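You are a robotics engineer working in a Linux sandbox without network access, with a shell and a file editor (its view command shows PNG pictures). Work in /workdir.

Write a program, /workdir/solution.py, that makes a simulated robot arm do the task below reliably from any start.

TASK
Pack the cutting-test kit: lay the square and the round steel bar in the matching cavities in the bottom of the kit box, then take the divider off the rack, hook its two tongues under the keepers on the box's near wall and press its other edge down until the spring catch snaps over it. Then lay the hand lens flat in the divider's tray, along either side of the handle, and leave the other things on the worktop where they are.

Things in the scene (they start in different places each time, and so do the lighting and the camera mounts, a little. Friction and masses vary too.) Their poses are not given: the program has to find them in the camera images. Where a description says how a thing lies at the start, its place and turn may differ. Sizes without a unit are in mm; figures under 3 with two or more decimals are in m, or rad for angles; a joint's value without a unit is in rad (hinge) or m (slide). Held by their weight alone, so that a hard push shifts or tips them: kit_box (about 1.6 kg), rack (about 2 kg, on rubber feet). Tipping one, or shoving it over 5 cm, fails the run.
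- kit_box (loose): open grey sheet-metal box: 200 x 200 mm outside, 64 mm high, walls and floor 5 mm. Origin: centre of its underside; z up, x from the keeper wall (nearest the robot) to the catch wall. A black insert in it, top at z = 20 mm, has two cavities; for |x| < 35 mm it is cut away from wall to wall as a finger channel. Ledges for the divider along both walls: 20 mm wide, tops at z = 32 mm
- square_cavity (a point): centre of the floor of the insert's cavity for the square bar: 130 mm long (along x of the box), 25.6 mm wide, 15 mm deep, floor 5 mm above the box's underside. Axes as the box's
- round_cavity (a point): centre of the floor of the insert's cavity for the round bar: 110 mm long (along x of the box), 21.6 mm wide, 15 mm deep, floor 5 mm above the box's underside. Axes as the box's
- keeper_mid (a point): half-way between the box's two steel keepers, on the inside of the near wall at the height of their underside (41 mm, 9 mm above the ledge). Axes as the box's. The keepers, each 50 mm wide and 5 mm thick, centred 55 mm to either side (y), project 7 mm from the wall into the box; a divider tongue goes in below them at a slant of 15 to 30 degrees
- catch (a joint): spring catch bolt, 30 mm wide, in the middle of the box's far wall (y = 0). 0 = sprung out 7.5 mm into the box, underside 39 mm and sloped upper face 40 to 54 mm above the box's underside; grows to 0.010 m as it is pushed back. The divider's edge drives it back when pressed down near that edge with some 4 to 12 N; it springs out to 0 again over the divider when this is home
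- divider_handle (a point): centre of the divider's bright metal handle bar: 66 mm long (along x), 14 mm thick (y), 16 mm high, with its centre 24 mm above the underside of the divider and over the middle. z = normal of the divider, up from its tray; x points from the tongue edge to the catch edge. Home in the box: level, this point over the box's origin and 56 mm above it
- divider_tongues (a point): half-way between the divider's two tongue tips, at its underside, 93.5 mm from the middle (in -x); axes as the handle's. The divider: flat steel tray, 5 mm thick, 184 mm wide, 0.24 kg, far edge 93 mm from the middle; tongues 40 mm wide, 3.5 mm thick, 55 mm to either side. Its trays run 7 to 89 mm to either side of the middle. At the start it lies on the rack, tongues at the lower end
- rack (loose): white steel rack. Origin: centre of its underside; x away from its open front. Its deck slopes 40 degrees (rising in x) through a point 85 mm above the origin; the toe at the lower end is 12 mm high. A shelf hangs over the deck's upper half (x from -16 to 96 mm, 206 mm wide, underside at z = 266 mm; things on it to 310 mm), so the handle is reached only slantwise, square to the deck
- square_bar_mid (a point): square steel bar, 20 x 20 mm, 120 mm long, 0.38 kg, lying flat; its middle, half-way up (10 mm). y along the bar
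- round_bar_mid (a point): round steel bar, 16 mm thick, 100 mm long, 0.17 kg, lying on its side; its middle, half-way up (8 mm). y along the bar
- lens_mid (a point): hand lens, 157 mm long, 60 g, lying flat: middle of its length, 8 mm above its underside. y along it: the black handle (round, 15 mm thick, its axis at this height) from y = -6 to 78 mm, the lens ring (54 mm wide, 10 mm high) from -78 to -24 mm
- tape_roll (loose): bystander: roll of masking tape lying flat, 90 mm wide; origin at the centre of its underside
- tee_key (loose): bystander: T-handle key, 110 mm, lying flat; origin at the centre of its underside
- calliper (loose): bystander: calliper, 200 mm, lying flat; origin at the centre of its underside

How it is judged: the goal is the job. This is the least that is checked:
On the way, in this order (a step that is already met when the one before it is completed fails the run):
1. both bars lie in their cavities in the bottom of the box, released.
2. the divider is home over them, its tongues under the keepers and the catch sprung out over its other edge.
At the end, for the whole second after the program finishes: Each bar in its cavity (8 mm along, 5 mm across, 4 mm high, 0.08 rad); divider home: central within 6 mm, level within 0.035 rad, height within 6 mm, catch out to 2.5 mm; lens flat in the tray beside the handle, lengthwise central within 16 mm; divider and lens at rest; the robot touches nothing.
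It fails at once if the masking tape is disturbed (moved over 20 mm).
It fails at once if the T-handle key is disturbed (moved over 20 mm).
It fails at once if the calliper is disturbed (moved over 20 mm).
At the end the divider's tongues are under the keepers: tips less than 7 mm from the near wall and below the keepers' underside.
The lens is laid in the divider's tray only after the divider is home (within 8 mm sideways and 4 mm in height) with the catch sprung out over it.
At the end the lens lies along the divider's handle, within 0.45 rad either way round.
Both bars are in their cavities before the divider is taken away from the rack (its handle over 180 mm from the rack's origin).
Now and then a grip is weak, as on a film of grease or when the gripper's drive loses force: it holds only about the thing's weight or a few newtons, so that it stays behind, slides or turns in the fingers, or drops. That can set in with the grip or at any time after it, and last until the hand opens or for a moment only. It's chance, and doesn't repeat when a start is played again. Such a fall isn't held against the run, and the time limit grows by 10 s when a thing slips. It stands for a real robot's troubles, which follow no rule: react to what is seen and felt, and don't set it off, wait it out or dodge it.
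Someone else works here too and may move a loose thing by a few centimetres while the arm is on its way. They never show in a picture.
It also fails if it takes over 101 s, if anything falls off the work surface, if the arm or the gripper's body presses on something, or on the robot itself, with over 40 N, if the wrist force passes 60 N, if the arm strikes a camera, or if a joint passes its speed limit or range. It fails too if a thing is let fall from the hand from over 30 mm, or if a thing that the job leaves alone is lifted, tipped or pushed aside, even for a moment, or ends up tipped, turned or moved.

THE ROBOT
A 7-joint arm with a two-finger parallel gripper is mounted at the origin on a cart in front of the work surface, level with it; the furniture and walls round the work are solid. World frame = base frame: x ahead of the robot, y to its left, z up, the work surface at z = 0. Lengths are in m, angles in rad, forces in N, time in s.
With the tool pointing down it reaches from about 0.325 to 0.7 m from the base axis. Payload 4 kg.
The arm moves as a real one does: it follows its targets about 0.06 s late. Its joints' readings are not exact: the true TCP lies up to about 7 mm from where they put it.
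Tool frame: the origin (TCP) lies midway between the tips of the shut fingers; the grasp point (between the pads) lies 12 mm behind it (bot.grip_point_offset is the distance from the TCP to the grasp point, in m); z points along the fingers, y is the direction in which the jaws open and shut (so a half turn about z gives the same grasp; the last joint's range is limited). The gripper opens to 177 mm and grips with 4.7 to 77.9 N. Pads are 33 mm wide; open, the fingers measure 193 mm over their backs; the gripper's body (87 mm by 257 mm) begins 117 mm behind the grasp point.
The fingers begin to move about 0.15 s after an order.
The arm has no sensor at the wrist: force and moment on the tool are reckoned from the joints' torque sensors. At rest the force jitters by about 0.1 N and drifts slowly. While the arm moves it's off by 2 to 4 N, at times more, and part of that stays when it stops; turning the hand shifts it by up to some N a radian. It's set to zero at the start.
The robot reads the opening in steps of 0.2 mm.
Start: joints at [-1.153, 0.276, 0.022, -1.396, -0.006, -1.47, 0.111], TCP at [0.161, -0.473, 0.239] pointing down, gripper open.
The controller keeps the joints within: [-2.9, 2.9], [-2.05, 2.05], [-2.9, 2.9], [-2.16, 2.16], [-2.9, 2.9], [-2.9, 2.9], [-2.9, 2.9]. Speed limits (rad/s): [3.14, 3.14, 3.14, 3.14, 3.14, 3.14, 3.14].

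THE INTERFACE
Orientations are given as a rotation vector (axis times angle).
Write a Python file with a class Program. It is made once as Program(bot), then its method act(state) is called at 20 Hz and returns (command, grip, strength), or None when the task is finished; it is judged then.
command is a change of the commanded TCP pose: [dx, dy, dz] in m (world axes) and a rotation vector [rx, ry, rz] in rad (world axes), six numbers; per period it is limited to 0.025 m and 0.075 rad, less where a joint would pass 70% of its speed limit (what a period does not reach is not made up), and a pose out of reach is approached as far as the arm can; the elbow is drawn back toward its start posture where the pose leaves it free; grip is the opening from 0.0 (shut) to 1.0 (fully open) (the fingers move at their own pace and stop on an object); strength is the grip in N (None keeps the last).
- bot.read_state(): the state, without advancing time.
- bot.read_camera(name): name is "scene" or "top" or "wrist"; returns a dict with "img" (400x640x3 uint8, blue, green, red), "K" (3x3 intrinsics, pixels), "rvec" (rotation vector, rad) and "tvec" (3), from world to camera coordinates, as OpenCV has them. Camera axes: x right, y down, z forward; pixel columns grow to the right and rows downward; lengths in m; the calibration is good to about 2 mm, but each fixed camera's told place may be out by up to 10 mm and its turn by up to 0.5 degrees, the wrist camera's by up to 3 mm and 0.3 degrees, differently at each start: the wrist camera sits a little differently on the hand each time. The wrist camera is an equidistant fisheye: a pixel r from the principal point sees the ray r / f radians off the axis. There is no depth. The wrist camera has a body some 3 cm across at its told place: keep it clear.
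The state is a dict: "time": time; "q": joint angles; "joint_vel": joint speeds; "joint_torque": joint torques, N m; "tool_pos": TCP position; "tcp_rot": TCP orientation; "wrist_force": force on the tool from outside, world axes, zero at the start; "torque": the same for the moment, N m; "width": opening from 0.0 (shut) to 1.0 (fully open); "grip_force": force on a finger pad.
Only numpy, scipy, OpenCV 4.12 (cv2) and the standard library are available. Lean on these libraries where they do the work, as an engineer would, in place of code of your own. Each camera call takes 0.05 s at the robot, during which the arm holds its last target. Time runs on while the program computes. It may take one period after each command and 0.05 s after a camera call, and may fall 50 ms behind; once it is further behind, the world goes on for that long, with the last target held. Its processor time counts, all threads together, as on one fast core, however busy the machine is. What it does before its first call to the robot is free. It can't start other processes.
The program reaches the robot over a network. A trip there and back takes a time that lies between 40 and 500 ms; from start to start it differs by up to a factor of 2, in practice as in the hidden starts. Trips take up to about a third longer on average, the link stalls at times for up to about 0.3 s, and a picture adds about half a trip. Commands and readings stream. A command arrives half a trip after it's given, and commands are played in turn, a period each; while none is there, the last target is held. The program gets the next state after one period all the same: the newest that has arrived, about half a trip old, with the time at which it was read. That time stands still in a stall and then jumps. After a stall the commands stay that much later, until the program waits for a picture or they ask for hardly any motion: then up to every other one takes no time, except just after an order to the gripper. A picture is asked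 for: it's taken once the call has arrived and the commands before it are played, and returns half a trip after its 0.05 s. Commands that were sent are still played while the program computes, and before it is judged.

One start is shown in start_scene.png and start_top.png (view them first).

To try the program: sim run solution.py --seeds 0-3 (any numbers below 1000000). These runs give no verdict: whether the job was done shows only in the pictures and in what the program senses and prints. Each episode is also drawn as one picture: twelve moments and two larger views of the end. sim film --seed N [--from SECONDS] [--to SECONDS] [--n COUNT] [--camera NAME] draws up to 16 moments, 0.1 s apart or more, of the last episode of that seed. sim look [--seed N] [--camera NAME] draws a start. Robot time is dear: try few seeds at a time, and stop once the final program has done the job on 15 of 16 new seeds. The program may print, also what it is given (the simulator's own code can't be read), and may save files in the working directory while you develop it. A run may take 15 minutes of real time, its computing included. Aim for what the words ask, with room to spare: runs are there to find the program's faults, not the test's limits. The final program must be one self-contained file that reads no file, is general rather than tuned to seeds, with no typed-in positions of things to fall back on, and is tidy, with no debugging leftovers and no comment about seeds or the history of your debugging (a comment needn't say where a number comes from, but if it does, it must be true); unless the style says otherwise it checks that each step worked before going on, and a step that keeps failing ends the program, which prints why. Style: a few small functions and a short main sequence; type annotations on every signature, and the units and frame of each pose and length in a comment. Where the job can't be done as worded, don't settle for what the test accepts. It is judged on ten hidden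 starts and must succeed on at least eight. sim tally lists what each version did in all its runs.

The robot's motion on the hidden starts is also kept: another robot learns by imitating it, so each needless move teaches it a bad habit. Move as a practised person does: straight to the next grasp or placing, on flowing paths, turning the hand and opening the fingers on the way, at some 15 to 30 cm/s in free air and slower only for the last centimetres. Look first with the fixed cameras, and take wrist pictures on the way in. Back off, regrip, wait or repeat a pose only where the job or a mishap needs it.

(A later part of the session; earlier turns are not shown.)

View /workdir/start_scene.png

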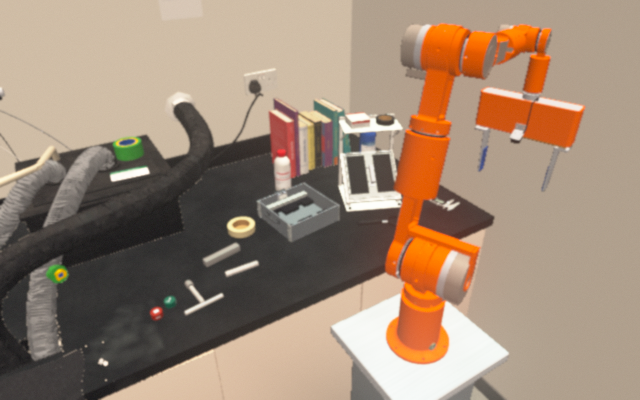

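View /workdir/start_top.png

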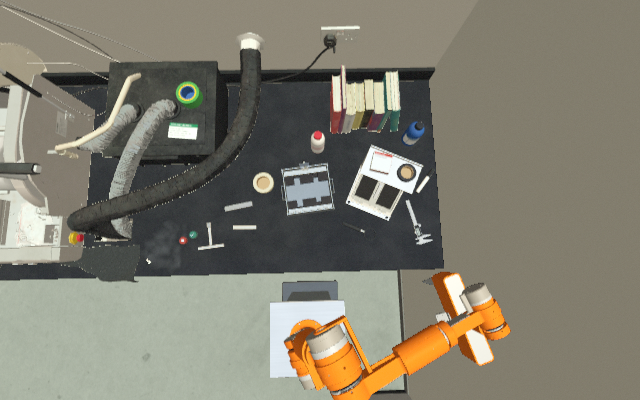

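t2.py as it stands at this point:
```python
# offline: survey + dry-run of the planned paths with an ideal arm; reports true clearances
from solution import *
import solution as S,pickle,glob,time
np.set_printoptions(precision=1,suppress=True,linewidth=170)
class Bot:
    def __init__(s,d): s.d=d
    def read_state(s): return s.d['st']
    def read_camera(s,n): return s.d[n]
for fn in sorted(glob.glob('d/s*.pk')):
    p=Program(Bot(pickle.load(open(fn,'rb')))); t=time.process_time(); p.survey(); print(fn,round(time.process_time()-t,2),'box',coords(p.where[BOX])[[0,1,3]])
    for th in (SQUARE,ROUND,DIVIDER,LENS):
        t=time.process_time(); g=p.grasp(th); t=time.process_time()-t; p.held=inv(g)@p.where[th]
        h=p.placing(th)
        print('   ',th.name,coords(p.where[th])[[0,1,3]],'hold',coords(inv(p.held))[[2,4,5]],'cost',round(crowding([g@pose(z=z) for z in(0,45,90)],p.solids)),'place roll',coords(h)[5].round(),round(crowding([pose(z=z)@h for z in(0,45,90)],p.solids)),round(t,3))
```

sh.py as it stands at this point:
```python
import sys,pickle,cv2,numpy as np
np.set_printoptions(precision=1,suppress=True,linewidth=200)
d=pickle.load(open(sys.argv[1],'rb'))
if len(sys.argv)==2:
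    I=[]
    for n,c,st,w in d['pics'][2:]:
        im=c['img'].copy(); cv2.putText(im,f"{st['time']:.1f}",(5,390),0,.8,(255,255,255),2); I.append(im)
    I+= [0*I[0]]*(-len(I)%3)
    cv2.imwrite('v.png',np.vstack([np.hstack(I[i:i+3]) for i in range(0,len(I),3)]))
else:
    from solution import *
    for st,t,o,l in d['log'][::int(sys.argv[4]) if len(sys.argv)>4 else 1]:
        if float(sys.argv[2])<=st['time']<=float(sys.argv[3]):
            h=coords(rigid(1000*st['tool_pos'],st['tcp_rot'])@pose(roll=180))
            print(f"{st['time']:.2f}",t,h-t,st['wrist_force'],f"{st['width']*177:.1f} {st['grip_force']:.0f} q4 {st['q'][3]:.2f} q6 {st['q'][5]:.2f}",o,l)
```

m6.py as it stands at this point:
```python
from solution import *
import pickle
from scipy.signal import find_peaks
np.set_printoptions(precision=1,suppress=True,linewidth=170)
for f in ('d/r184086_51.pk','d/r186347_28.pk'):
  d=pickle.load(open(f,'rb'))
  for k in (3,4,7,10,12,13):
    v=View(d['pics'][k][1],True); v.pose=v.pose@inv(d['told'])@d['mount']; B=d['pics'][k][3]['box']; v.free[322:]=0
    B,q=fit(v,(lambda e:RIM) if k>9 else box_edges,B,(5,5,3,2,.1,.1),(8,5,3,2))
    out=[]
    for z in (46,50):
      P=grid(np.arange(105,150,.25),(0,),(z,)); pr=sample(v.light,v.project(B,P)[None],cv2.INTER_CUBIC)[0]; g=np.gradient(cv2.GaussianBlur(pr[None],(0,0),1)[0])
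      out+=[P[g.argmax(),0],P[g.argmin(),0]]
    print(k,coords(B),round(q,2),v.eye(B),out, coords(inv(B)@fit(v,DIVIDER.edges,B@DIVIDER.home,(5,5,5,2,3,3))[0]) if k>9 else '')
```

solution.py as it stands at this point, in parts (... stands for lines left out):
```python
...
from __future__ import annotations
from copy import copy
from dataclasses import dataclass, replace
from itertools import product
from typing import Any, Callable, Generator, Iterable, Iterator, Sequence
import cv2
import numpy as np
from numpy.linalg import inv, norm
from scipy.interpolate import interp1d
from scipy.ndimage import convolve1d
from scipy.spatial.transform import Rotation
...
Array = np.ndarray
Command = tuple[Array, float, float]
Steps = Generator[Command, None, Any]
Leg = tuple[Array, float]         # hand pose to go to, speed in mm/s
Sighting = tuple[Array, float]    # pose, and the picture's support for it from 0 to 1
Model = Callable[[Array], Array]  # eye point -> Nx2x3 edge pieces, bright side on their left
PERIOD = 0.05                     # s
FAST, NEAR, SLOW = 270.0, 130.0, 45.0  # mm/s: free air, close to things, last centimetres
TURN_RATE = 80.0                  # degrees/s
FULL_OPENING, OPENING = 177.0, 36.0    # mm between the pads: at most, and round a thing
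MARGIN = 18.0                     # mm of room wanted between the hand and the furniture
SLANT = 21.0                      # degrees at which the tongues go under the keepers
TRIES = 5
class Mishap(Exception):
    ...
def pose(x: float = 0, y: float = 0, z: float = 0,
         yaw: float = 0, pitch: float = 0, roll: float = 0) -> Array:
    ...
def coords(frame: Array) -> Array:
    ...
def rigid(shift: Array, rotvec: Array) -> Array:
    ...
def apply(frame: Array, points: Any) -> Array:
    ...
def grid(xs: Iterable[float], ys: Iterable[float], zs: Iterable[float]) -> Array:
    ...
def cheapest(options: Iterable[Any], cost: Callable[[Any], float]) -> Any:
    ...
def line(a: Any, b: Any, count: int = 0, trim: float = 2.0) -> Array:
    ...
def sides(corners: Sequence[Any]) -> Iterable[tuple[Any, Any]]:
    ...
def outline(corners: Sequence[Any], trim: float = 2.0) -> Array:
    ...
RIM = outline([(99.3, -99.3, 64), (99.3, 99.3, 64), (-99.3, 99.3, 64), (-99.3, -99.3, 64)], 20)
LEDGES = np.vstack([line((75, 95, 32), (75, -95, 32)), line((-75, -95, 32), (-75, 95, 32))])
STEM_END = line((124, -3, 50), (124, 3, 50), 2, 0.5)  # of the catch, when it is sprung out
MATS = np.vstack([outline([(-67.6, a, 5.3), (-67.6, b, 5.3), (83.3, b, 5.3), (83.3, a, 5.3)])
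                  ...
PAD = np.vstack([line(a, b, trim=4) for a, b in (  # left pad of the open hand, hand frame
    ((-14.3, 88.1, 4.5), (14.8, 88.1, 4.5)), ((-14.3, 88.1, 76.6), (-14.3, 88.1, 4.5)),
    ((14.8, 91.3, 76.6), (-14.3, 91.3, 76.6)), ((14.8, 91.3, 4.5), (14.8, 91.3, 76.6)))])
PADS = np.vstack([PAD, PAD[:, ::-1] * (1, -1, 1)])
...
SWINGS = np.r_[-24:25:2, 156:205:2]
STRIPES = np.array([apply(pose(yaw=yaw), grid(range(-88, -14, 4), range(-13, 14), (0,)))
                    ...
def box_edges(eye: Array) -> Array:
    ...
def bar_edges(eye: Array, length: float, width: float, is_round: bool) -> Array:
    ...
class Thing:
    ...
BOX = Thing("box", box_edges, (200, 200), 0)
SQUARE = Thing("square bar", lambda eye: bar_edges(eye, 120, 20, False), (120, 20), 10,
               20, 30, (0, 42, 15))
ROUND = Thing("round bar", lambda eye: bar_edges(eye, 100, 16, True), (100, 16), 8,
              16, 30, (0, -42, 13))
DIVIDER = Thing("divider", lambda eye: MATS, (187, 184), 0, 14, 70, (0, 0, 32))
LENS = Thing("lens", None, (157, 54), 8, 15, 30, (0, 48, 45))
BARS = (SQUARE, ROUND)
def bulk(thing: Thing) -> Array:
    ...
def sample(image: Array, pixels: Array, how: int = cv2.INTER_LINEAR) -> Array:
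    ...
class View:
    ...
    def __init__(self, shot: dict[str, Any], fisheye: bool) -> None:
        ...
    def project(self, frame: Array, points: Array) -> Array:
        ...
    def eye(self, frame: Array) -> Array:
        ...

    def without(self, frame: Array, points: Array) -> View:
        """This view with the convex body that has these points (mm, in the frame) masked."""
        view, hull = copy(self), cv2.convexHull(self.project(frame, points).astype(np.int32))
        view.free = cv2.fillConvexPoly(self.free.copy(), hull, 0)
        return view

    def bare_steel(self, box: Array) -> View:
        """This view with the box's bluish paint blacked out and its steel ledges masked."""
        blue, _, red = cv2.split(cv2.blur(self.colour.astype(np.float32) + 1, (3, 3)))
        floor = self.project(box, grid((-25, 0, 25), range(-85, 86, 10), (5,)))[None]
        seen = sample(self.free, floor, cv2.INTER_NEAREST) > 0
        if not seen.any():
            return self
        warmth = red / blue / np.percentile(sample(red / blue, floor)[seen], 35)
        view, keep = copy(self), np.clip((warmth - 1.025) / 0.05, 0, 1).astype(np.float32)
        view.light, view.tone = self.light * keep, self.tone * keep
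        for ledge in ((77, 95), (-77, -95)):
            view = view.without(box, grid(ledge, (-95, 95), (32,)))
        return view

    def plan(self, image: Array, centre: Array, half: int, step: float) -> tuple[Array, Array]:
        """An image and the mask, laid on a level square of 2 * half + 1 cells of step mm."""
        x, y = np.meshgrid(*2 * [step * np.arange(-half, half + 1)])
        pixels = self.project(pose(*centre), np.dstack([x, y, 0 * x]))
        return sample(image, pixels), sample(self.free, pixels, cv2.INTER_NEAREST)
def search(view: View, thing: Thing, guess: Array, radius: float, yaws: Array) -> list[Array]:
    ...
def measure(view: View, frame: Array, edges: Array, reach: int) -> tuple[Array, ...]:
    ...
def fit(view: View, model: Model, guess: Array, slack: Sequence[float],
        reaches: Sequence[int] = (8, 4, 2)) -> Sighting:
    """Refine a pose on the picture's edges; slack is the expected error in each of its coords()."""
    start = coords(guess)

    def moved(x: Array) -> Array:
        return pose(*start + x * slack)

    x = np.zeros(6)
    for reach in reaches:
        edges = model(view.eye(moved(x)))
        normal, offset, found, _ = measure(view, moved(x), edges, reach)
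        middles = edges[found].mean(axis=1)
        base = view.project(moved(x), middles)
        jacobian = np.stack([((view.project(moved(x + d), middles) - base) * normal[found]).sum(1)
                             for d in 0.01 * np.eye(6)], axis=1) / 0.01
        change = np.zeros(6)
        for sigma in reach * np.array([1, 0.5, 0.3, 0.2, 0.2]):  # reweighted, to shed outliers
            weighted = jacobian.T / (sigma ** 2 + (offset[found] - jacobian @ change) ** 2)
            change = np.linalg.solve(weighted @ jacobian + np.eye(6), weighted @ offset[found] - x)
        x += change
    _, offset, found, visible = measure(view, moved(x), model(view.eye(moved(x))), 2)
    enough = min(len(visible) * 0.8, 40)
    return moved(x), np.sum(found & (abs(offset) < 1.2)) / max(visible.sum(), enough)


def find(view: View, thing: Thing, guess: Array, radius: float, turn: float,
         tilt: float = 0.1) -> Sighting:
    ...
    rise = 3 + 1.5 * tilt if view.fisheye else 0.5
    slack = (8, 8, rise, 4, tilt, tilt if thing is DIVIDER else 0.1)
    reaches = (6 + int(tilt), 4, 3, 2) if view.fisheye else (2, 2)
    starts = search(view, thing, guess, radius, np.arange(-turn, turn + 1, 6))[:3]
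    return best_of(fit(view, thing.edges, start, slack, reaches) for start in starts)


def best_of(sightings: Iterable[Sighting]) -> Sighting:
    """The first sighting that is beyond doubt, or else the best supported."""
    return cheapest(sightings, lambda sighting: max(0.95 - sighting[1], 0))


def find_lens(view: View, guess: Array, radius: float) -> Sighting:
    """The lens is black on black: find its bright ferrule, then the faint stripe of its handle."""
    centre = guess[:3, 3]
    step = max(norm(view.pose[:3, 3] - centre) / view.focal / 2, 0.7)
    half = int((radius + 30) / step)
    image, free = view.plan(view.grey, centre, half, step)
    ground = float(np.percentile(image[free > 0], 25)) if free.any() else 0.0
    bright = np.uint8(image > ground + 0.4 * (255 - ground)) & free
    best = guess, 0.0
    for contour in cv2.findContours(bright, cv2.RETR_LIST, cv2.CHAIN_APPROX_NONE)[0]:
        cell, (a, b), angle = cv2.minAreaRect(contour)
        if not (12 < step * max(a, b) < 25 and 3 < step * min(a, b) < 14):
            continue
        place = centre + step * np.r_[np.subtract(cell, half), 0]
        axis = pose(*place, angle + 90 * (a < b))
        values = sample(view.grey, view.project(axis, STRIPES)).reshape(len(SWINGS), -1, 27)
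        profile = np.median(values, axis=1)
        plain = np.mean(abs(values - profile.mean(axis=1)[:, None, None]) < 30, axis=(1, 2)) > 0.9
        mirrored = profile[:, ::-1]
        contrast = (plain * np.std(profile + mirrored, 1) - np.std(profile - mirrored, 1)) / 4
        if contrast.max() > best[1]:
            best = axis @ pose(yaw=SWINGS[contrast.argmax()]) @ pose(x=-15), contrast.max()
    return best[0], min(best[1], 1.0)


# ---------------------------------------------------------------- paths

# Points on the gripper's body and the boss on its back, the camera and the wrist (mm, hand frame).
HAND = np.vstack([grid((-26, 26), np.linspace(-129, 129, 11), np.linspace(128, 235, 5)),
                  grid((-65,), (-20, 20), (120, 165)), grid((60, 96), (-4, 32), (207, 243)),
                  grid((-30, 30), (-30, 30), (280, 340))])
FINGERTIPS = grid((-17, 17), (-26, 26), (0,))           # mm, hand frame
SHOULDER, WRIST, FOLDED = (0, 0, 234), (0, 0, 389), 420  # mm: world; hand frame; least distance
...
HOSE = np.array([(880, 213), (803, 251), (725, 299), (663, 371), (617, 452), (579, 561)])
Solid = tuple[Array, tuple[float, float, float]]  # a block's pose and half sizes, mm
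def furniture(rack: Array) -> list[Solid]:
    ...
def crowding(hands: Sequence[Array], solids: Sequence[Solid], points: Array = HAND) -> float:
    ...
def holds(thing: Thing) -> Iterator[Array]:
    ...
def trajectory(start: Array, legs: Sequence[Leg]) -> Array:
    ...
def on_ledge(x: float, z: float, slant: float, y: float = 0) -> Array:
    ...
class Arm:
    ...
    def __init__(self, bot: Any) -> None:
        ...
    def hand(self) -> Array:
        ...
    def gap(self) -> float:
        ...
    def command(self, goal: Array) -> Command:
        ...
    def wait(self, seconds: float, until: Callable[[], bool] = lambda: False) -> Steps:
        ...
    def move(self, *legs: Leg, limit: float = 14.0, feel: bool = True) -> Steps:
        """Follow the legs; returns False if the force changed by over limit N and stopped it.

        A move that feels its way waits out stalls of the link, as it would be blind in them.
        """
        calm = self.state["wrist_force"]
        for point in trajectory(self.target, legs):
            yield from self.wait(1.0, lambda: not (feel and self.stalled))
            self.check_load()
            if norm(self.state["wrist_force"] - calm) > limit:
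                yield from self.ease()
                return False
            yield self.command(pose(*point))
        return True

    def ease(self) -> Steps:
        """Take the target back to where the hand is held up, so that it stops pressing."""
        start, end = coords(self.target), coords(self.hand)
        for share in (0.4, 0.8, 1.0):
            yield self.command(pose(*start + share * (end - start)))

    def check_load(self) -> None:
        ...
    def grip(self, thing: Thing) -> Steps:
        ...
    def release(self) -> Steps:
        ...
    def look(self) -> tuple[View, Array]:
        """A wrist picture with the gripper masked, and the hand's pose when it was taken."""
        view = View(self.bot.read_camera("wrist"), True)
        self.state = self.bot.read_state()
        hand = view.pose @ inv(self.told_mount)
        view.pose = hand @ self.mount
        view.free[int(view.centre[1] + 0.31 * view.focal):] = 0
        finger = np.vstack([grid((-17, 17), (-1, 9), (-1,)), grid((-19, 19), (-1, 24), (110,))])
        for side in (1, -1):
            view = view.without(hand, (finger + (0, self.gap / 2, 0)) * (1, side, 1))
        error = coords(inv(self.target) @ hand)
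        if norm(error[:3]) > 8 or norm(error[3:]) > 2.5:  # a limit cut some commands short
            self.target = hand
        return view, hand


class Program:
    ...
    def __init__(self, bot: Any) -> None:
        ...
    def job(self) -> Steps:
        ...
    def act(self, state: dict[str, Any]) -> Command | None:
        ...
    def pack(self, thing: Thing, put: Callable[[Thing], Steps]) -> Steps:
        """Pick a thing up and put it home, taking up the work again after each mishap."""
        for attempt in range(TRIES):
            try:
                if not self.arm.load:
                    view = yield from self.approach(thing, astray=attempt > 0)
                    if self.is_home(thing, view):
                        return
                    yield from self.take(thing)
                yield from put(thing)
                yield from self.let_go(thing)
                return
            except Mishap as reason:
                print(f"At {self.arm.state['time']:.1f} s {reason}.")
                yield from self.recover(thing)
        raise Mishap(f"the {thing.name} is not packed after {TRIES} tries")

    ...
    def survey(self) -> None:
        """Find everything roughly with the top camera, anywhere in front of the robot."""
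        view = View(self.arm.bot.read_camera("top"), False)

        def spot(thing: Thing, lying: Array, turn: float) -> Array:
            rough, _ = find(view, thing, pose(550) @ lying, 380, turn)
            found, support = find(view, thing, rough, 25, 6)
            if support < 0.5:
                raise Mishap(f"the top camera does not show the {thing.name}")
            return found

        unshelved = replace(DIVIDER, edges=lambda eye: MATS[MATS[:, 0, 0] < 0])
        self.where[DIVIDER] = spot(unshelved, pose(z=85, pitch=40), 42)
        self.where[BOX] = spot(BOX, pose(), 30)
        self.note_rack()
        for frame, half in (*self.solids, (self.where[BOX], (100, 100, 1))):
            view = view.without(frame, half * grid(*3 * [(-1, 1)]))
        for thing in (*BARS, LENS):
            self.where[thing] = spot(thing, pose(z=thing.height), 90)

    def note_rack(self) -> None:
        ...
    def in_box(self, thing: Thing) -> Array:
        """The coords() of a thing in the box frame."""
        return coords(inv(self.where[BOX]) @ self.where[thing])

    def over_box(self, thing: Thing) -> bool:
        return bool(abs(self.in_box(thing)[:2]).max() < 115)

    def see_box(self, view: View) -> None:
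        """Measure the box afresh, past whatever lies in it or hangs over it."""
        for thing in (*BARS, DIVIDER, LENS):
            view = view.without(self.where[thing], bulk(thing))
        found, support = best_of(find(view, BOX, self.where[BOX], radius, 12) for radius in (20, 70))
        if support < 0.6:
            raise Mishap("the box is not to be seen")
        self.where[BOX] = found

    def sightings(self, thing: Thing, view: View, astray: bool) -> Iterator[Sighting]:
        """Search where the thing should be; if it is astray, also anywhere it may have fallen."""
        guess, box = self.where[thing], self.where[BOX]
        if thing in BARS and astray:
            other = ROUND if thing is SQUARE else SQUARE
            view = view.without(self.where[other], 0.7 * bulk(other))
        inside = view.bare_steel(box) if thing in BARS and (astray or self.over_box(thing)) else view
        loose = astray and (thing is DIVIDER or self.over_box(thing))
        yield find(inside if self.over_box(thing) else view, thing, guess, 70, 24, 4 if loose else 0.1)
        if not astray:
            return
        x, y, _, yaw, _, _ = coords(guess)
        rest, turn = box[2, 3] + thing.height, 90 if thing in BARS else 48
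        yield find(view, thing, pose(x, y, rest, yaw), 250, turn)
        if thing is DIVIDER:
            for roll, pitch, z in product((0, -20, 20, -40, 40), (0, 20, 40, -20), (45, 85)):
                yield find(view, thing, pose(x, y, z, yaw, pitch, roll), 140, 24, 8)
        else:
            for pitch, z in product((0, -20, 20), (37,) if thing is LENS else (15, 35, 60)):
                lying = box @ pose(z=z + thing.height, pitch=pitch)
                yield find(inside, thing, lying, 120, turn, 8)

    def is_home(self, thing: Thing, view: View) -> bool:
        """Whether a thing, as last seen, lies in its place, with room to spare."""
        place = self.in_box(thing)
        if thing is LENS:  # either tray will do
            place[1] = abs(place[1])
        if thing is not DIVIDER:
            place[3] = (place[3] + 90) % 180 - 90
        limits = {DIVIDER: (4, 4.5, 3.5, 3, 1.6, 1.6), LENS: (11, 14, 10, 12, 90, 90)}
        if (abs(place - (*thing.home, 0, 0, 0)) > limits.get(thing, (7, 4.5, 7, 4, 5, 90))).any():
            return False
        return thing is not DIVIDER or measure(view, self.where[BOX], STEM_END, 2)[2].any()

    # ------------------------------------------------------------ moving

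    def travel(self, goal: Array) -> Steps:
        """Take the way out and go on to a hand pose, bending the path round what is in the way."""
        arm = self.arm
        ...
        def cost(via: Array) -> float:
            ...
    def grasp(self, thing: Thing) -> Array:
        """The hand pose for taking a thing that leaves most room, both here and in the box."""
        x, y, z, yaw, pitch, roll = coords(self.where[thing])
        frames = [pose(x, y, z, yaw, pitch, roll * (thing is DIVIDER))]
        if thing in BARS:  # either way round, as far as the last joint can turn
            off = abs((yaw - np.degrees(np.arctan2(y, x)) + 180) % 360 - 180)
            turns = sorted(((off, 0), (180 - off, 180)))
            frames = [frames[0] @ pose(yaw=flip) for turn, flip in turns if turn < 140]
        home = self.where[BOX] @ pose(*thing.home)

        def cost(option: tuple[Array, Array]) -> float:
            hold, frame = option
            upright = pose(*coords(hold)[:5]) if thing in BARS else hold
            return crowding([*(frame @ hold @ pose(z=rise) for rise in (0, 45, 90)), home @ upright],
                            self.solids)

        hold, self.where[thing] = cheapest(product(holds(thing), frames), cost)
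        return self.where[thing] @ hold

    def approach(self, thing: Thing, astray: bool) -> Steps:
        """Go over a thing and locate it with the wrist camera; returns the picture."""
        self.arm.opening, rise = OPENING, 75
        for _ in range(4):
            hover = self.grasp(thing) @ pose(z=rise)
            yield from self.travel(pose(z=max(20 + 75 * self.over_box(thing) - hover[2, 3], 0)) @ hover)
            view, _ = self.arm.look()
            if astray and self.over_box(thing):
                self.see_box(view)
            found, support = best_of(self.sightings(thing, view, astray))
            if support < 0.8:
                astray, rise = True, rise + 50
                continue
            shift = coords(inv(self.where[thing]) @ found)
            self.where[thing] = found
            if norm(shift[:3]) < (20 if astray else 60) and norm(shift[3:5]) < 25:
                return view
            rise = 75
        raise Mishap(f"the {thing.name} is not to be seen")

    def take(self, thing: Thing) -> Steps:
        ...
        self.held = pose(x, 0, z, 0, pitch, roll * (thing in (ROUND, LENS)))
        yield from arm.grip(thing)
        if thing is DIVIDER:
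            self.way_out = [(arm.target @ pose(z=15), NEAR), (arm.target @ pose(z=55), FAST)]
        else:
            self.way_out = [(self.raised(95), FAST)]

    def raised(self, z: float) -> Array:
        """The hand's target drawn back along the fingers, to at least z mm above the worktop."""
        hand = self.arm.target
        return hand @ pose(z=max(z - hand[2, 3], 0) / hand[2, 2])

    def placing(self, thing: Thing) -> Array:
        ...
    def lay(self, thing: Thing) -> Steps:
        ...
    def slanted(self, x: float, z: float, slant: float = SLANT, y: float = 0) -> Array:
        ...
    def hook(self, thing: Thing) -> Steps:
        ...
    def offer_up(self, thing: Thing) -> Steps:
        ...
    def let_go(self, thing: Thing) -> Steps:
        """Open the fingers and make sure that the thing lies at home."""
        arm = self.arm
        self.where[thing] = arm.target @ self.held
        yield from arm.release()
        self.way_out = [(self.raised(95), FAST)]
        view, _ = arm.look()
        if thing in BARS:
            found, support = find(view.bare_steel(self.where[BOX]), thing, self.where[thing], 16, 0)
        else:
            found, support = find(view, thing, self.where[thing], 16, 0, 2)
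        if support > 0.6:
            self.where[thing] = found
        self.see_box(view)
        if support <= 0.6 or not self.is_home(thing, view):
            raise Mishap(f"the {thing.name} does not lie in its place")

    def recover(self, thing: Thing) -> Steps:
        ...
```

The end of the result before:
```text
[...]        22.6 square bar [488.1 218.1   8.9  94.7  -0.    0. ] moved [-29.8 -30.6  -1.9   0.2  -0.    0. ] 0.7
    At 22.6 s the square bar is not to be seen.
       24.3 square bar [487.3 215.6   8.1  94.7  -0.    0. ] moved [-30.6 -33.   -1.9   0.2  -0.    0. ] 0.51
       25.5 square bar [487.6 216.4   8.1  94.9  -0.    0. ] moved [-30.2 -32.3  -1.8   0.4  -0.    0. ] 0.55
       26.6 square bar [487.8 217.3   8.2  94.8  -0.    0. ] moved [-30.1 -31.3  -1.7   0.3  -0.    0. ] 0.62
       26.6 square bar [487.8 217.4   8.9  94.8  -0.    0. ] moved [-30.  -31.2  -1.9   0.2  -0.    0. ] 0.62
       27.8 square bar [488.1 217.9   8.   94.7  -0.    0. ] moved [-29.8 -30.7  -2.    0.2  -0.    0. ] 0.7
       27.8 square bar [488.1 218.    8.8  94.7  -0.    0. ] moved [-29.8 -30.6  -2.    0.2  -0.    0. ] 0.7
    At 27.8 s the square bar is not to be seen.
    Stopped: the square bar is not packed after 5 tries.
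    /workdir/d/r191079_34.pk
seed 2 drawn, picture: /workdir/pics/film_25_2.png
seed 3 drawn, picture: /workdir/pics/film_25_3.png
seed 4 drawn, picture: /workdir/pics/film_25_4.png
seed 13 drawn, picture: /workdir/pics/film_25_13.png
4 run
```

```bash
cd /workdir; cat > pk.py <<'E'
from solution import *
import pickle
np.set_printoptions(precision=1,suppress=True,linewidth=170)
TH={t.name:t for t in (BOX,SQUARE,ROUND,DIVIDER,LENS)}
def load(f,t):
    d=pickle.load(open(f,'rb')); n,c,st,w=min(d['pics'][2:],key=lambda p:abs(p[2]['time']-t))
    class B:
        def read_state(s): return st
        def read_camera(s,n): return c
    a=Arm.__new__(Arm); a.bot=B(); a.mount=d['mount']; a.told_mount=d['told']; a.target=np.eye(4); a.state=st
    v,h=a.look(); return v,h,{TH[k]:x for k,x in w.items()}
def sheet(I,n=3):
    I=list(I); I+=[0*I[0]]*(-len(I)%n); cv2.imwrite('v.png',np.vstack([np.hstack(I[i:i+n]) for i in range(0,len(I),n)]))
def g3(x): return cv2.cvtColor(np.clip(x,0,255).astype(np.uint8),cv2.COLOR_GRAY2BGR)
E
python3 - <<'E'
from pk import *
I=[]
for f,t in (('d/r191234_29.pk',19.1),('d/r191234_29.pk',20.4),('d/r191135_32.pk',17.5),('d/r191135_32.pk',19.0)):
    v,h,w=load(f,t); b=v.bare_steel(w[BOX])
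    for im in (v.colour,g3(b.light**.45*21)): I.append(cv2.resize(im[90:340,215:455],None,fx=2,fy=2,interpolation=cv2.INTER_CUBIC))
v,h,w=load('d/r191079_34.pk',4.2); I.append(cv2.resize((v.colour//2+v.colour//2*v.free[...,None])[90:340,215:455],None,fx=2,fy=2))
sheet(I,4)
E
```

View /workdir/v.png

```bash
cd /workdir; sim film --seed 3 --from 28 --to 39.8 --n 12 --camera wrist
```

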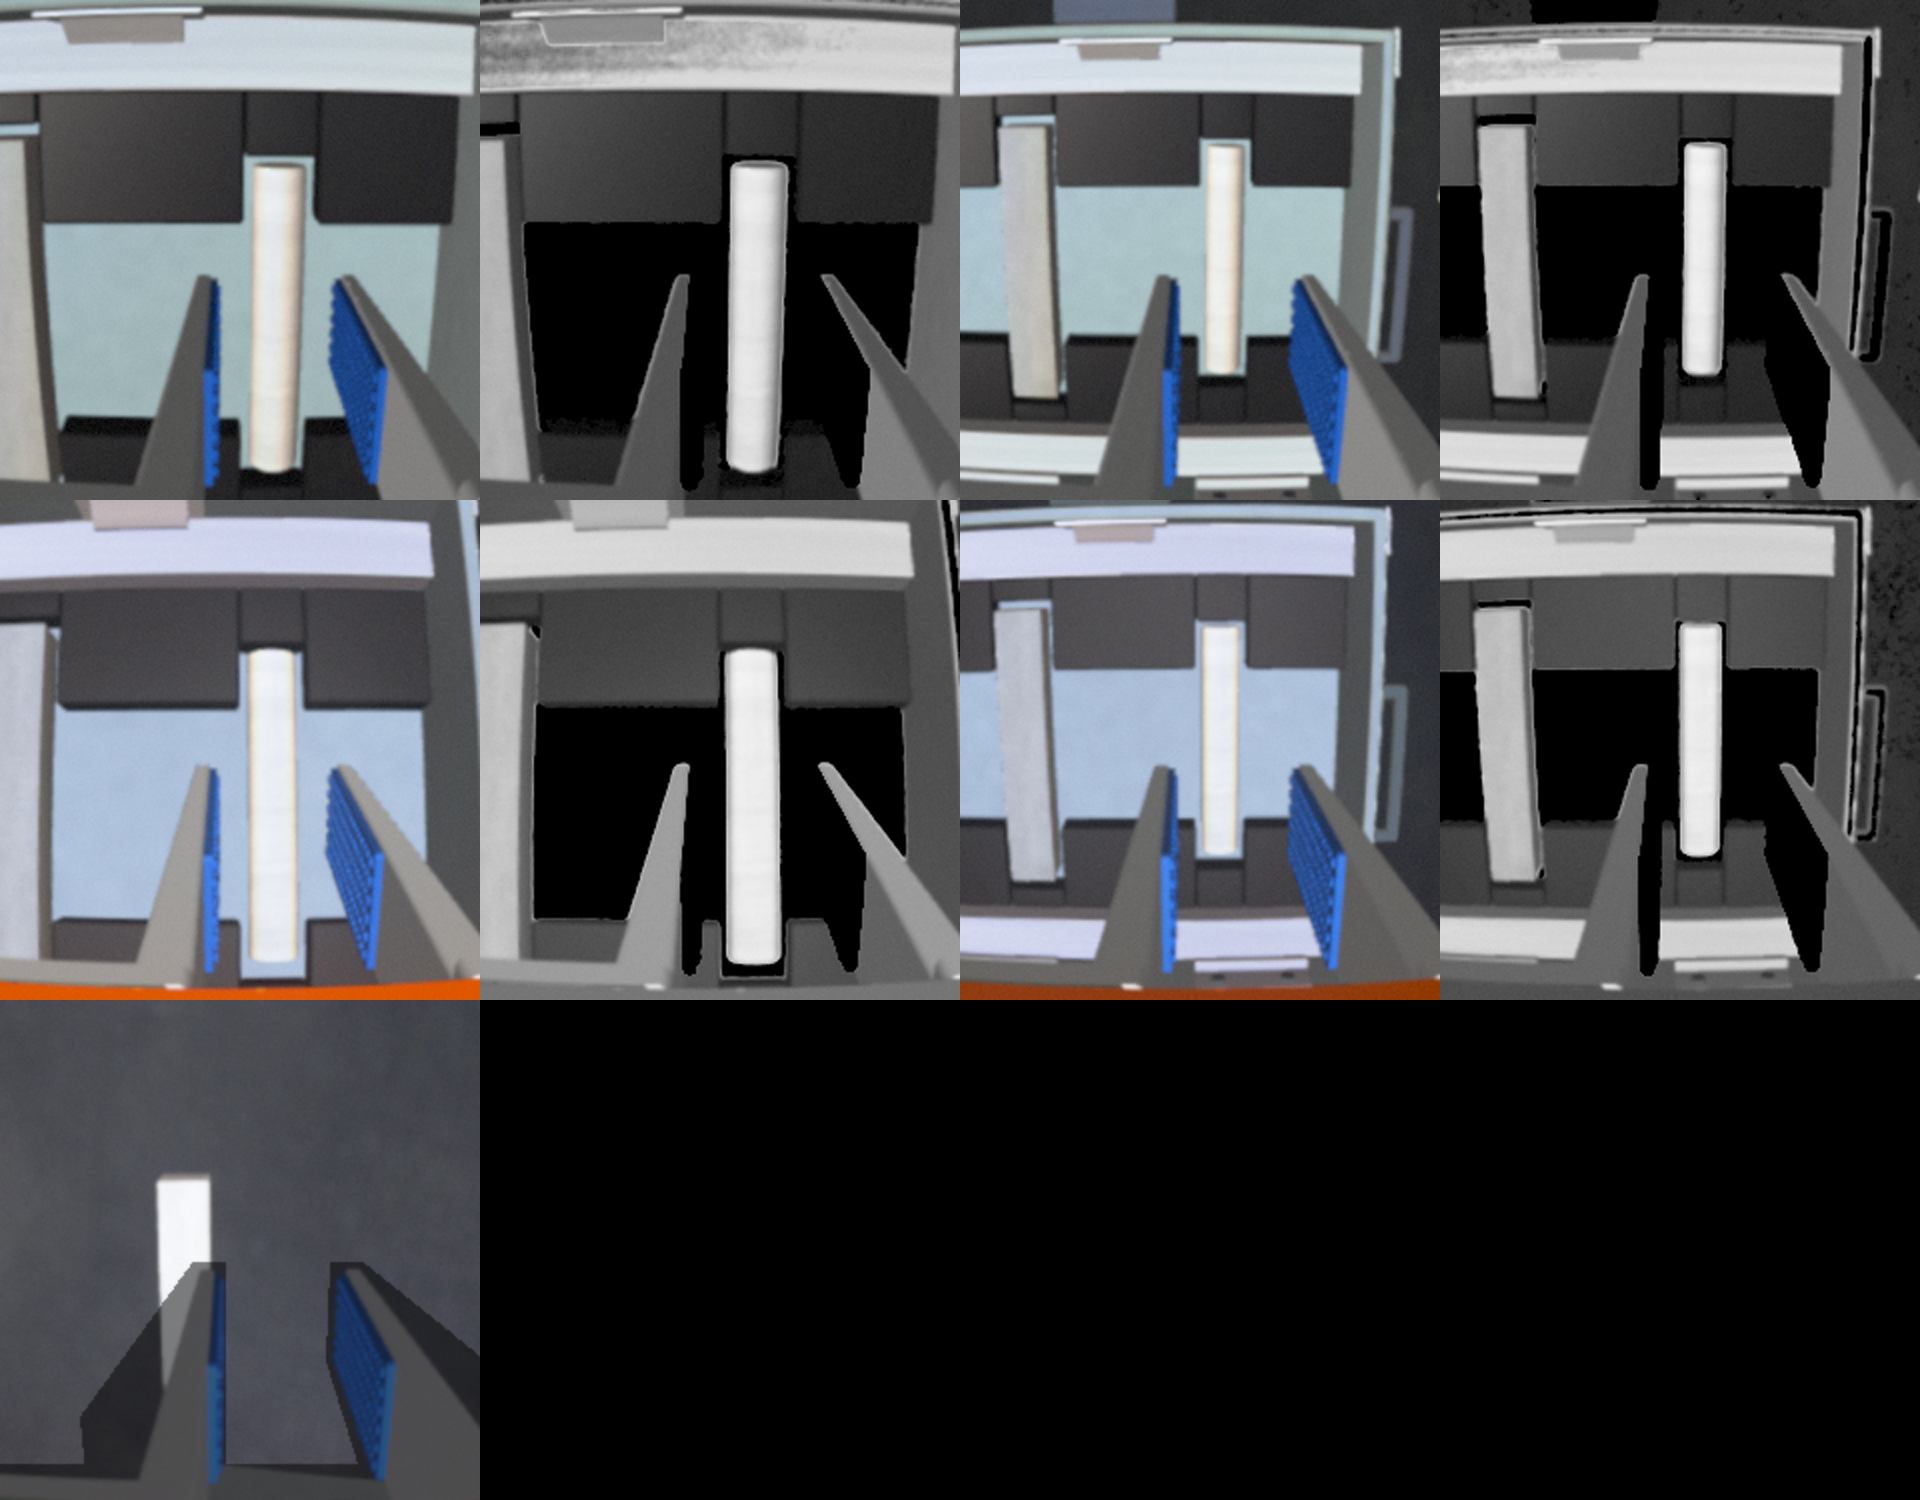

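```text
picture: /workdir/pics/part_0_3.png
```

```bash
cd /workdir; python3 - <<'E'
exec(open('ed.py').read())
between("    def bare_steel","    def plan(",'''    def bare_steel(self, box: Array) -> View:
        """This view with the box's bluish paint made black and its steel ledges masked."""
        blue, _, red = cv2.split(255 * (cv2.blur(self.colour, (3, 3)) / np.float32(255)) ** 2.2)
        floor = self.project(box, grid((-25, 0, 25), range(-85, 86, 10), (5,)))[None]
        seen = sample(self.free, floor, cv2.INTER_NEAREST) > 0
        paint = np.median(sample(red / (blue + 1), floor)[seen]) if seen.any() else 0.8
        view = copy(self)
        view.light = np.maximum(red - np.float32(paint) * blue, 0) * 3
        view.tone = 255 * view.light / (view.light + 30)
        for ledge in ((77, 95), (-77, -95)):
            view = view.without(box, grid(ledge, (-95, 95), (32,)))
        return view

''')
between("    enough = min(","def best_of",'''    doubt = min(0.15 * np.sum(~visible), 3)
    return moved(x), np.sum(found & (abs(offset) < 1.3)) / (visible.sum() + doubt)


def find(view: View, thing: Thing, guess: Array, radius: float, turn: float,
         tilt: float = 0.1) -> Sighting:
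    """The thing's pose within radius mm, turn degrees of yaw and some tilt degrees of a guess."""
    if thing is LENS:
        return find_lens(view, guess, radius, turn)
    rise = 0.4 if thing in BARS or not view.fisheye else 3 + 1.5 * tilt
    reaches = (6 + int(tilt), 4, 3, 2) if view.fisheye else (2, 2)
    starts = search(view, thing, guess, radius, np.arange(-turn, turn + 1, 6))[:3]
    return best_of(fit(view, thing.edges, start, (8, 8, rise, 4, tilt, tilt), reaches)
                   for start in starts)


def find_in_box(view: View, bar: Thing, box: Array, guess: Array, radius: float,
                turn: float) -> Sighting:
    """A bar in or on the box. One picture hardly shows its height: that follows from its place."""
    def settle(frame: Array) -> Sighting:
        for _ in range(2):
            frame, support = fit(view, bar.edges, resting(bar, frame, box), (8, 8, 0.4, 4, 0.3, 0.1))
        return frame, support

    return best_of(map(settle, search(view, bar, guess, radius, np.arange(-turn, turn + 1, 6))[:3]))


def resting(bar: Thing, frame: Array, box: Array) -> Array:
    """The pose in which a bar at this place and yaw lies lowest on the box or the worktop."""
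    x, y, _, yaw, _, _ = coords(inv(box) @ frame)
    points = grid(np.linspace(-0.47, 0.47, 48) * bar.size[0], (-6, 6), (0,))
    u, v, _ = apply(pose(x, y, 0, yaw), points).T  # mm, box frame
    out = np.maximum(abs(u), abs(v))
    sunk = ((abs(u) < 35) | (abs(u) < 65) & (abs(v - 42) < 12.8)
            | (abs(u) < 55) & (abs(v + 42) < 10.8))
    ground = np.select([out > 100, out > 95, abs(u) > 75, sunk], [0, 64, 32, 5], 20)
    slopes = np.linspace(-0.6, 0.6, 61)
    middle = (ground - slopes[:, None] * points[:, 0]).max(axis=1) + 0.1 * abs(slopes)
    pitch = np.degrees(np.arctan(slopes[middle.argmin()]))
    return box @ pose(x, y, middle.min() + bar.height, yaw, pitch)


''')
rep("max(0.95 - sighting[1], 0)","max(0.9 - sighting[1], 0)")
between("def find_lens","# ---------------------------------------------------------------- paths",'''def find_lens(view: View, guess: Array, radius: float, turn: float) -> Sighting:
    """The lens is black on black: find its bright ferrule, then the faint stripe of its handle."""
    centre = guess[:3, 3]
    step = max(norm(view.pose[:3, 3] - centre) / view.focal / 2, 0.7)
    half = int((radius + 30) / step)
    image, free = view.plan(view.grey, centre, half, step)
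    ground = float(np.percentile(view.grey, 20))
    bright = np.uint8(image > ground + 0.4 * (255 - ground))
    grey = np.where(view.free, view.grey, np.nan)
    best, highest = (guess, 0.0), -np.inf
    for contour in cv2.findContours(bright, cv2.RETR_LIST, cv2.CHAIN_APPROX_NONE)[0]:
        cell, (a, b), angle = cv2.minAreaRect(contour)
        if not (13 < step * max(a, b) < 25 and 4 < step * min(a, b) < 14
                and free[int(cell[1]), int(cell[0])]):
            continue
        axis = pose(*centre + step * np.r_[np.subtract(cell, half), 0], angle + 90 * (a < b))
        strips = np.ma.masked_invalid(sample(grey, view.project(axis, STRIPS)))
        strips = strips.reshape(len(SWINGS), -1, 27)
        profile = np.clip(strips - strips.mean(axis=(1, 2), keepdims=True), -25, 25).mean(axis=1)
        mirrored = profile[:, ::-1]
        score = ((profile + mirrored).std(axis=1) - (profile - mirrored).std(axis=1)).filled(0)
        score -= np.maximum(strips.std(axis=(1, 2)).filled(0) - 15, 0)       # clutter
        score -= (((SWINGS + 90) % 180 - 90) / (5 * step)) ** 2              # off the ferrule's axis
        off = (coords(axis)[3] + SWINGS - coords(guess)[3] + 180) % 360 - 180
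        score[abs(off) > turn + 12] = -np.inf
        if score.max() > highest:
            highest = score.max()
            best = axis @ pose(yaw=SWINGS[score.argmax()]) @ pose(x=-15), 0.85 + 0.15 * (highest > 1)
    return best


''')
s=s.replace("STRIPES","STRIPS")
rep("/ (5 * step)) ** 2 ","/ (8 * step)) ** 2 ")
rep("grid((-19, 19), (-1, 24), (110,))","grid((-18, 18), (-1, 14), (110,))")
rep('''            yield self.command(pose(*start + share * (end - start)))
''','''            yield self.command(pose(*start + share * (end - start)))
''')
rep("                yield from self.ease()\n","                yield from self.ease()\n                yield from self.wait(0.3)\n")
rep("spot(thing, pose(z=thing.height), 90)","spot(thing, pose(z=thing.height), 90 if thing in BARS else 180)")
between("    def see_box","    def is_home",'''    def see_box(self, view: View) -> None:
        """Measure the box afresh, past whatever lies in it or hangs over it."""
        for thing in (*BARS, DIVIDER, LENS):
            view = view.without(self.where[thing], bulk(thing))
        level = pose(*coords(self.where[BOX])[:4])
        found, support = best_of(find(view, BOX, level, radius, 12) for radius in (20, 70))
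        if support < 0.6:
            raise Mishap("the box is not to be seen")
        self.where[BOX] = found

    def sightings(self, thing: Thing, view: View, radius: float, astray: bool) -> Iterator[Sighting]:
        """Search within radius mm of where a thing should be and, if astray, wherever it may be."""
        box = self.where[BOX]
        x, y, _, yaw, _, _ = coords(self.where[thing])
        reaches = ((radius, 24), (250, 90 if thing in BARS else 180))[:1 + astray]  # mm, degrees
        if thing is DIVIDER:
            tilt = 4 if astray or self.over_box(thing) else 0.1
            yield find(view, thing, self.where[thing], radius, 24, tilt)
            for roll, pitch, z in product((0, -20, 20, -40, 40), (0, 20, 40, -20), (15, 70) * astray):
                yield find(view, thing, pose(x, y, z, yaw, pitch, roll), 140, 30, 8)
            return
        if thing in BARS:
            other = ROUND if thing is SQUARE else SQUARE
            view = view.without(self.where[other], bulk(other))
        for radius, turn in reaches:
            if self.over_box(thing) or radius > 100:
                for z in (37,) if thing is LENS else (5, 25, 45)[:1 + 2 * astray]:
                    guess = pose(x, y, box[2, 3] + z + thing.height, yaw)
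                    yield (find(view, thing, guess, radius, turn) if thing is LENS and False
                           else self.sight_in_box(thing, view, guess, radius, turn))
            if not self.over_box(thing) or radius > 100:
                outside = view.without(box, grid((-95, 95), (-95, 95), (0, 64)))
                yield find(outside, thing, pose(x, y, box[2, 3] + thing.height, yaw), radius, turn)

    def sight_in_box(self, thing: Thing, view: View, guess: Array, radius: float,
                     turn: float) -> Sighting:
        box = self.where[BOX]
        if thing is not LENS:
            return find_in_box(view.bare_steel(box), thing, box, guess, radius, turn)
        found, support = find(view, thing, guess, radius, turn)
        return found, support * (abs(coords(inv(box) @ found)[:2]).max() < 95)

''')
rep('''                    yield (find(view, thing, guess, radius, turn) if thing is LENS and False
                           else self.sight_in_box(thing, view, guess, radius, turn))''','''                    yield self.sight_in_box(thing, view, guess, radius, turn)''')
rep("(7, 4.5, 7, 4, 5, 90)","(7, 4.5, 3, 4, 4, 90)")
between("        self.arm.opening, rise = OPENING, 75","    def raised",'''        self.arm.opening, rise = min(self.arm.opening, 100), 90
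        for _ in range(4):
            yield from self.travel(self.grasp(thing) @ pose(z=rise))
            view, _ = self.arm.look()
            if astray and self.over_box(thing):
                self.see_box(view)
            found, support = best_of(self.sightings(thing, view, 70, astray))
            if support < 0.72:
                astray, rise = True, rise + 50
                continue
            shift = coords(inv(self.where[thing]) @ found)
            self.where[thing] = found
            if norm(shift[:3]) < (20 if astray else 60) and norm(shift[3:5]) < 25:
                return view
            rise = 90
        raise Mishap(f"the {thing.name} is not to be seen")

    def take(self, thing: Thing, astray: bool) -> Steps:
        """Come down on a thing and grip it."""
        arm = self.arm
        if thing is DIVIDER:
            self.note_rack()
        hand, arm.opening = self.grasp(thing), OPENING
        yield from arm.move((hand @ pose(z=50), NEAR),
                            (hand @ pose(z=18), SLOW if astray else NEAR), (hand, SLOW))
        if norm(arm.target[:3, 3] - hand[:3, 3]) > 7:
            raise Mishap(f"the fingers are held up above the {thing.name}")
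        x, _, z, _, pitch, roll = coords(inv(arm.target) @ self.where[thing])
        self.held = pose(x, 0, z, 0, pitch, roll * (thing in (ROUND, LENS)))
        yield from arm.grip(thing)
        if thing is DIVIDER:
            self.way_out = [(arm.target @ pose(z=15), NEAR), (arm.target @ pose(z=55), FAST)]
        else:
            self.way_out = [(self.raised(95), FAST)]

''')
rep("yield from self.take(thing)","yield from self.take(thing, astray=attempt > 0)")
between("        if thing in BARS:\n            found, support = find(view.bare","        if support > 0.6:","        found, support = best_of(self.sightings(thing, view, 16, astray=False))\n")
save()
h=open('harness.txt').read()
h=h.replace("np.set_printoptions(supp",'''_fib=find_in_box
def find_in_box(view,thing,box,guess,*a):
    r=_fib(view,thing,box,guess,*a); print(f"  {_P.arm.state['time']:5.1f} {thing.name:10} in box",coords(inv(box)@r[0]).round(1),round(float(r[1]),2)); return r
np.set_printoptions(supp''')
open('harness.txt','w').write(h)
E
OMP_NUM_THREADS=1 python3 t2.py | grep lens | cut -c1-40
cat > t3.py <<'E'
from pk import *
import time
def test(f,t,th,radius=70,astray=False,where=None):
    v,h,w=load(f,t); p=Program.__new__(Program); p.where=w
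    if where is not None: w[th]=where(w)
    t0=time.process_time(); T,q=best_of(p.sightings(th,v,radius,astray)); t0=time.process_time()-t0; w[th]=T
    print(f[-12:],t,th.name,p.in_box(th) if p.over_box(th) else coords(T),round(q,2),'home',p.is_home(th,v),round(t0,2))
if __name__=='__main__':
  H=lambda th,dx=0,dy=0,z=0,yaw=0:(lambda w:w[BOX]@pose(dx,dy,z)@pose(*th.home,yaw))
  for f,t in (('d/r191234_29.pk',10.3),('d/r191135_32.pk',9.7),('d/r184086_51.pk',9.8),('d/r186347_28.pk',9.7)): test(f,t,SQUARE,16,False,H(SQUARE))
  for f,t in (('d/r191234_29.pk',19.1),('d/r191135_32.pk',17.5),('d/r184086_51.pk',18.1),('d/r186347_28.pk',17.2)): test(f,t,ROUND,16,False,H(ROUND))
  for f,ts in (('d/r191234_29.pk',(20.4,24.2,28.1,29.4,30.6)),('d/r191135_32.pk',(19,24.9,28.7,30,30.9))):
    for t in ts: test(f,t,ROUND,70,True,H(ROUND,30,60,40,50))
  test('d/r191079_34.pk',4.2,SQUARE)
  for f,t in (('d/r184086_51.pk',30.9),('d/r186347_28.pk',29.5)): test(f,t,LENS); test(f,t,LENS,70,True,lambda w:pose(100,80)@w[LENS]@pose(yaw=120))
  for f,t in (('d/r184086_51.pk',36.3),('d/r186347_28.pk',36.3)): test(f,t,LENS,16,False,H(LENS))
  for f,t in (('d/r184086_51.pk',28.6),('d/r186347_28.pk',27.3)): test(f,t,DIVIDER,16,False,H(DIVIDER))
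  test('d/r186347_28.pk',19.5,DIVIDER)
E
OMP_NUM_THREADS=1 python3 t3.py;  python3 sh.py d/r184086_51.pk 5.3 6.2 2
```

```text
    lens [ 423.4 -189.8  -67.4] hold [-6
    lens [ 462.8 -226.9  -96. ] hold [-6
    lens [ 422.5 -214.1  -78.5] hold [-6
    lens [ 467.2 -187.   -82. ] hold [-6
    lens [ 415.4 -132.9  -76.2] hold [-6
    lens [ 408.1 -132.6  -73.4] hold [-6
    lens [ 430.7 -196.5  -92. ] hold [-6
    lens [ 427.3 -176.6  -70.3] hold [-6
    lens [ 464.7 -165.2  -82. ] hold [-6
    lens [ 394.6 -270.4 -112.6] hold [-6
    lens [ 397.7 -239.1  -86. ] hold [-6
    lens [696.9 -68.7 -86. ] hold [-6. -
    lens [ 485.6 -168.9  -69.4] hold [-6
    lens [ 456.1 -126.  -100. ] hold [-6
191234_29.pk 10.3 square bar [ 0.4 41.9 14.9 -0.1 -0.  -0. ] 0.95 home True 0.06
191135_32.pk 9.7 square bar [ 0.  41.4 14.8  0.4 -0.  -0. ] 0.96 home True 0.04
184086_51.pk 9.8 square bar [-1.7 41.2 14.8  0.2 -0.  -0. ] 0.94 home True 0.05
186347_28.pk 9.7 square bar [-0.7 42.5 14.8 -0.3 -0.  -0.1] 0.96 home True 0.05
191234_29.pk 19.1 round bar [ -0.7 -42.5  13.    0.1  -0.   -0. ] 0.59 home True 0.08
191135_32.pk 17.5 round bar [  1.6 -42.1  12.8  -0.    0.    0. ] 0.97 home True 0.04
184086_51.pk 18.1 round bar [ -2.6 -42.8  12.8  -0.3  -0.   -0. ] 0.97 home True 0.04
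186347_28.pk 17.2 round bar [ -1.5 -42.6  13.   -0.5  -0.    0. ] 0.59 home True 0.08
191234_29.pk 20.4 round bar [ 95.2 -65.4   7.9  90.1   0.1   0. ] 0.81 home False 0.88
191234_29.pk 24.2 round bar [  1.9 -41.2  13.2   1.2   0.   -0. ] 0.75 home True 0.91
191234_29.pk 28.1 round bar [  2.2 -40.8  12.6  -0.1  -0.1  -0. ] 1.0 home True 0.38
191234_29.pk 29.4 round bar [ 578.  -170.6    8.1   70.3    0.    -0. ] 0.72 home False 0.91
191234_29.pk 30.6 round bar [107.3 -65.1   7.6  89.7   0.1   0.2] 0.78 home False 0.93
191135_32.pk 19 round bar [  2.3 -41.3  12.5  -0.1   0.1  -0. ] 1.0 home True 0.43
191135_32.pk 24.9 round bar [  1.4 -41.4  12.6   0.6   0.1  -0. ] 1.0 home True 0.39
191135_32.pk 28.7 round bar [  1.7 -41.8  13.    0.6   0.    0. ] 1.0 home True 0.44
191135_32.pk 30 round bar [ 29.9 -41.5  27.    0.9  16.7  -0. ] 0.82 home False 0.86
191135_32.pk 30.9 round bar [  1.7 -40.7  20.1   1.5   9.4   0. ] 1.0 home False 0.62
191079_34.pk 4.2 square bar [487.3 216.7  10.8  95.2  -0.    0. ] 0.84 home False 0.05
184086_51.pk 30.9 lens [ 465.1 -224.6    9.   -94.1   -0.     0. ] 1.0 home False 0.03
184086_51.pk 30.9 lens [ 465.1 -224.4    9.   -94.1   -0.     0. ] 1.0 home False 0.79
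186347_28.pk 29.5 lens [ 434.9 -200.     7.7  -66.8   -0.     0. ] 1.0 home False 0.03
186347_28.pk 29.5 lens [ 434.9 -200.     7.7  -66.8   -0.     0. ] 1.0 home False 0.32
184086_51.pk 36.3 lens [-1.  49.4 44.9 -0.8 -0.  -0.1] 1.0 home True 0.02
186347_28.pk 36.3 lens [-0.7 52.  44.9 -0.7  0.  -0.1] 1.0 home True 0.02
184086_51.pk 28.6 divider [ 0.8  0.4 29.6 -0.3  0.3  0. ] 0.97 home True 0.03
186347_28.pk 27.3 divider [-3.4  0.3 30.7  0.5  0.4 -0. ] 0.97 home False 0.03
186347_28.pk 19.5 divider [ 659.5 -260.4   85.3  -11.    40.    -0. ] 0.98 home False 0.04
5.30 [571.8 238.7   0.9  70.8  -0.    0. ] [ 0.1  0.2  4.1  0.  -0.  -0. ] [-3.4 -5.  -1.9] 36.0 0 q4 -1.46 q6 -1.06 36.0 None
5.40 [571.8 238.7   0.4  70.8  -0.    0. ] [ 0.3 -0.2  1.6 -0.   0.  -0. ] [-4.5 -5.9 -0.9] 36.0 0 q4 -1.46 q6 -1.06 36.0 None
5.50 [571.8 238.7   0.4  70.8  -0.    0. ] [-0.2 -0.5 -0.1 -0.  -0.   0. ] [-4.4 -6.6 -1.2] 36.0 0 q4 -1.46 q6 -1.05 0.0 None
5.60 [571.8 238.7   0.4  70.8  -0.    0. ] [-1.2 -0.8 -1.1  0.  -0.1  0.1] [-5.6 -6.   0.4] 36.0 1 q4 -1.46 q6 -1.05 0.0 None
5.70 [571.8 238.7   0.4  70.8  -0.    0. ] [-1.3 -0.9 -1.   0.  -0.1  0.1] [-5.  -6.6 -0.9] 36.0 0 q4 -1.46 q6 -1.05 0.0 None
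5.80 [571.8 238.7   0.4  70.8  -0.    0. ] [-1.1 -0.6 -0.9  0.  -0.1  0.1] [-5.3 -5.8 -1.2] 27.9 0 q4 -1.45 q6 -1.05 0.0 None
5.90 [571.8 238.7   1.8  70.8  -0.    0. ] [-0.7 -0.5 -2.2 -0.1 -0.1  0.1] [-3.9 -6.  -0.8] 19.8 30 q4 -1.45 q6 -1.05 0.0 square bar
6.00 [571.8 238.7  10.2  70.8  -0.    0. ] [ -0.7  -0.5 -10.5  -0.1  -0.1   0.1] [-3.3 -6.2 -3.5] 19.8 30 q4 -1.45 q6 -1.05 0.0 square bar
6.10 [571.8 238.7  28.8  70.8  -0.    0. ] [ -0.7   0.2 -28.   -0.   -0.    0.1] [-4.4 -4.6 -6.6] 19.8 30 q4 -1.45 q6 -1.05 0.0 square bar
6.20 [571.9 238.6  54.2  70.8  -0.   -0. ] [ -2.8   1.6 -45.4   0.2  -0.1   0.5] [-3.  -7.1 -7.8] 19.8 30 q4 -1.43 q6 -1.08 0.0 square bar
```

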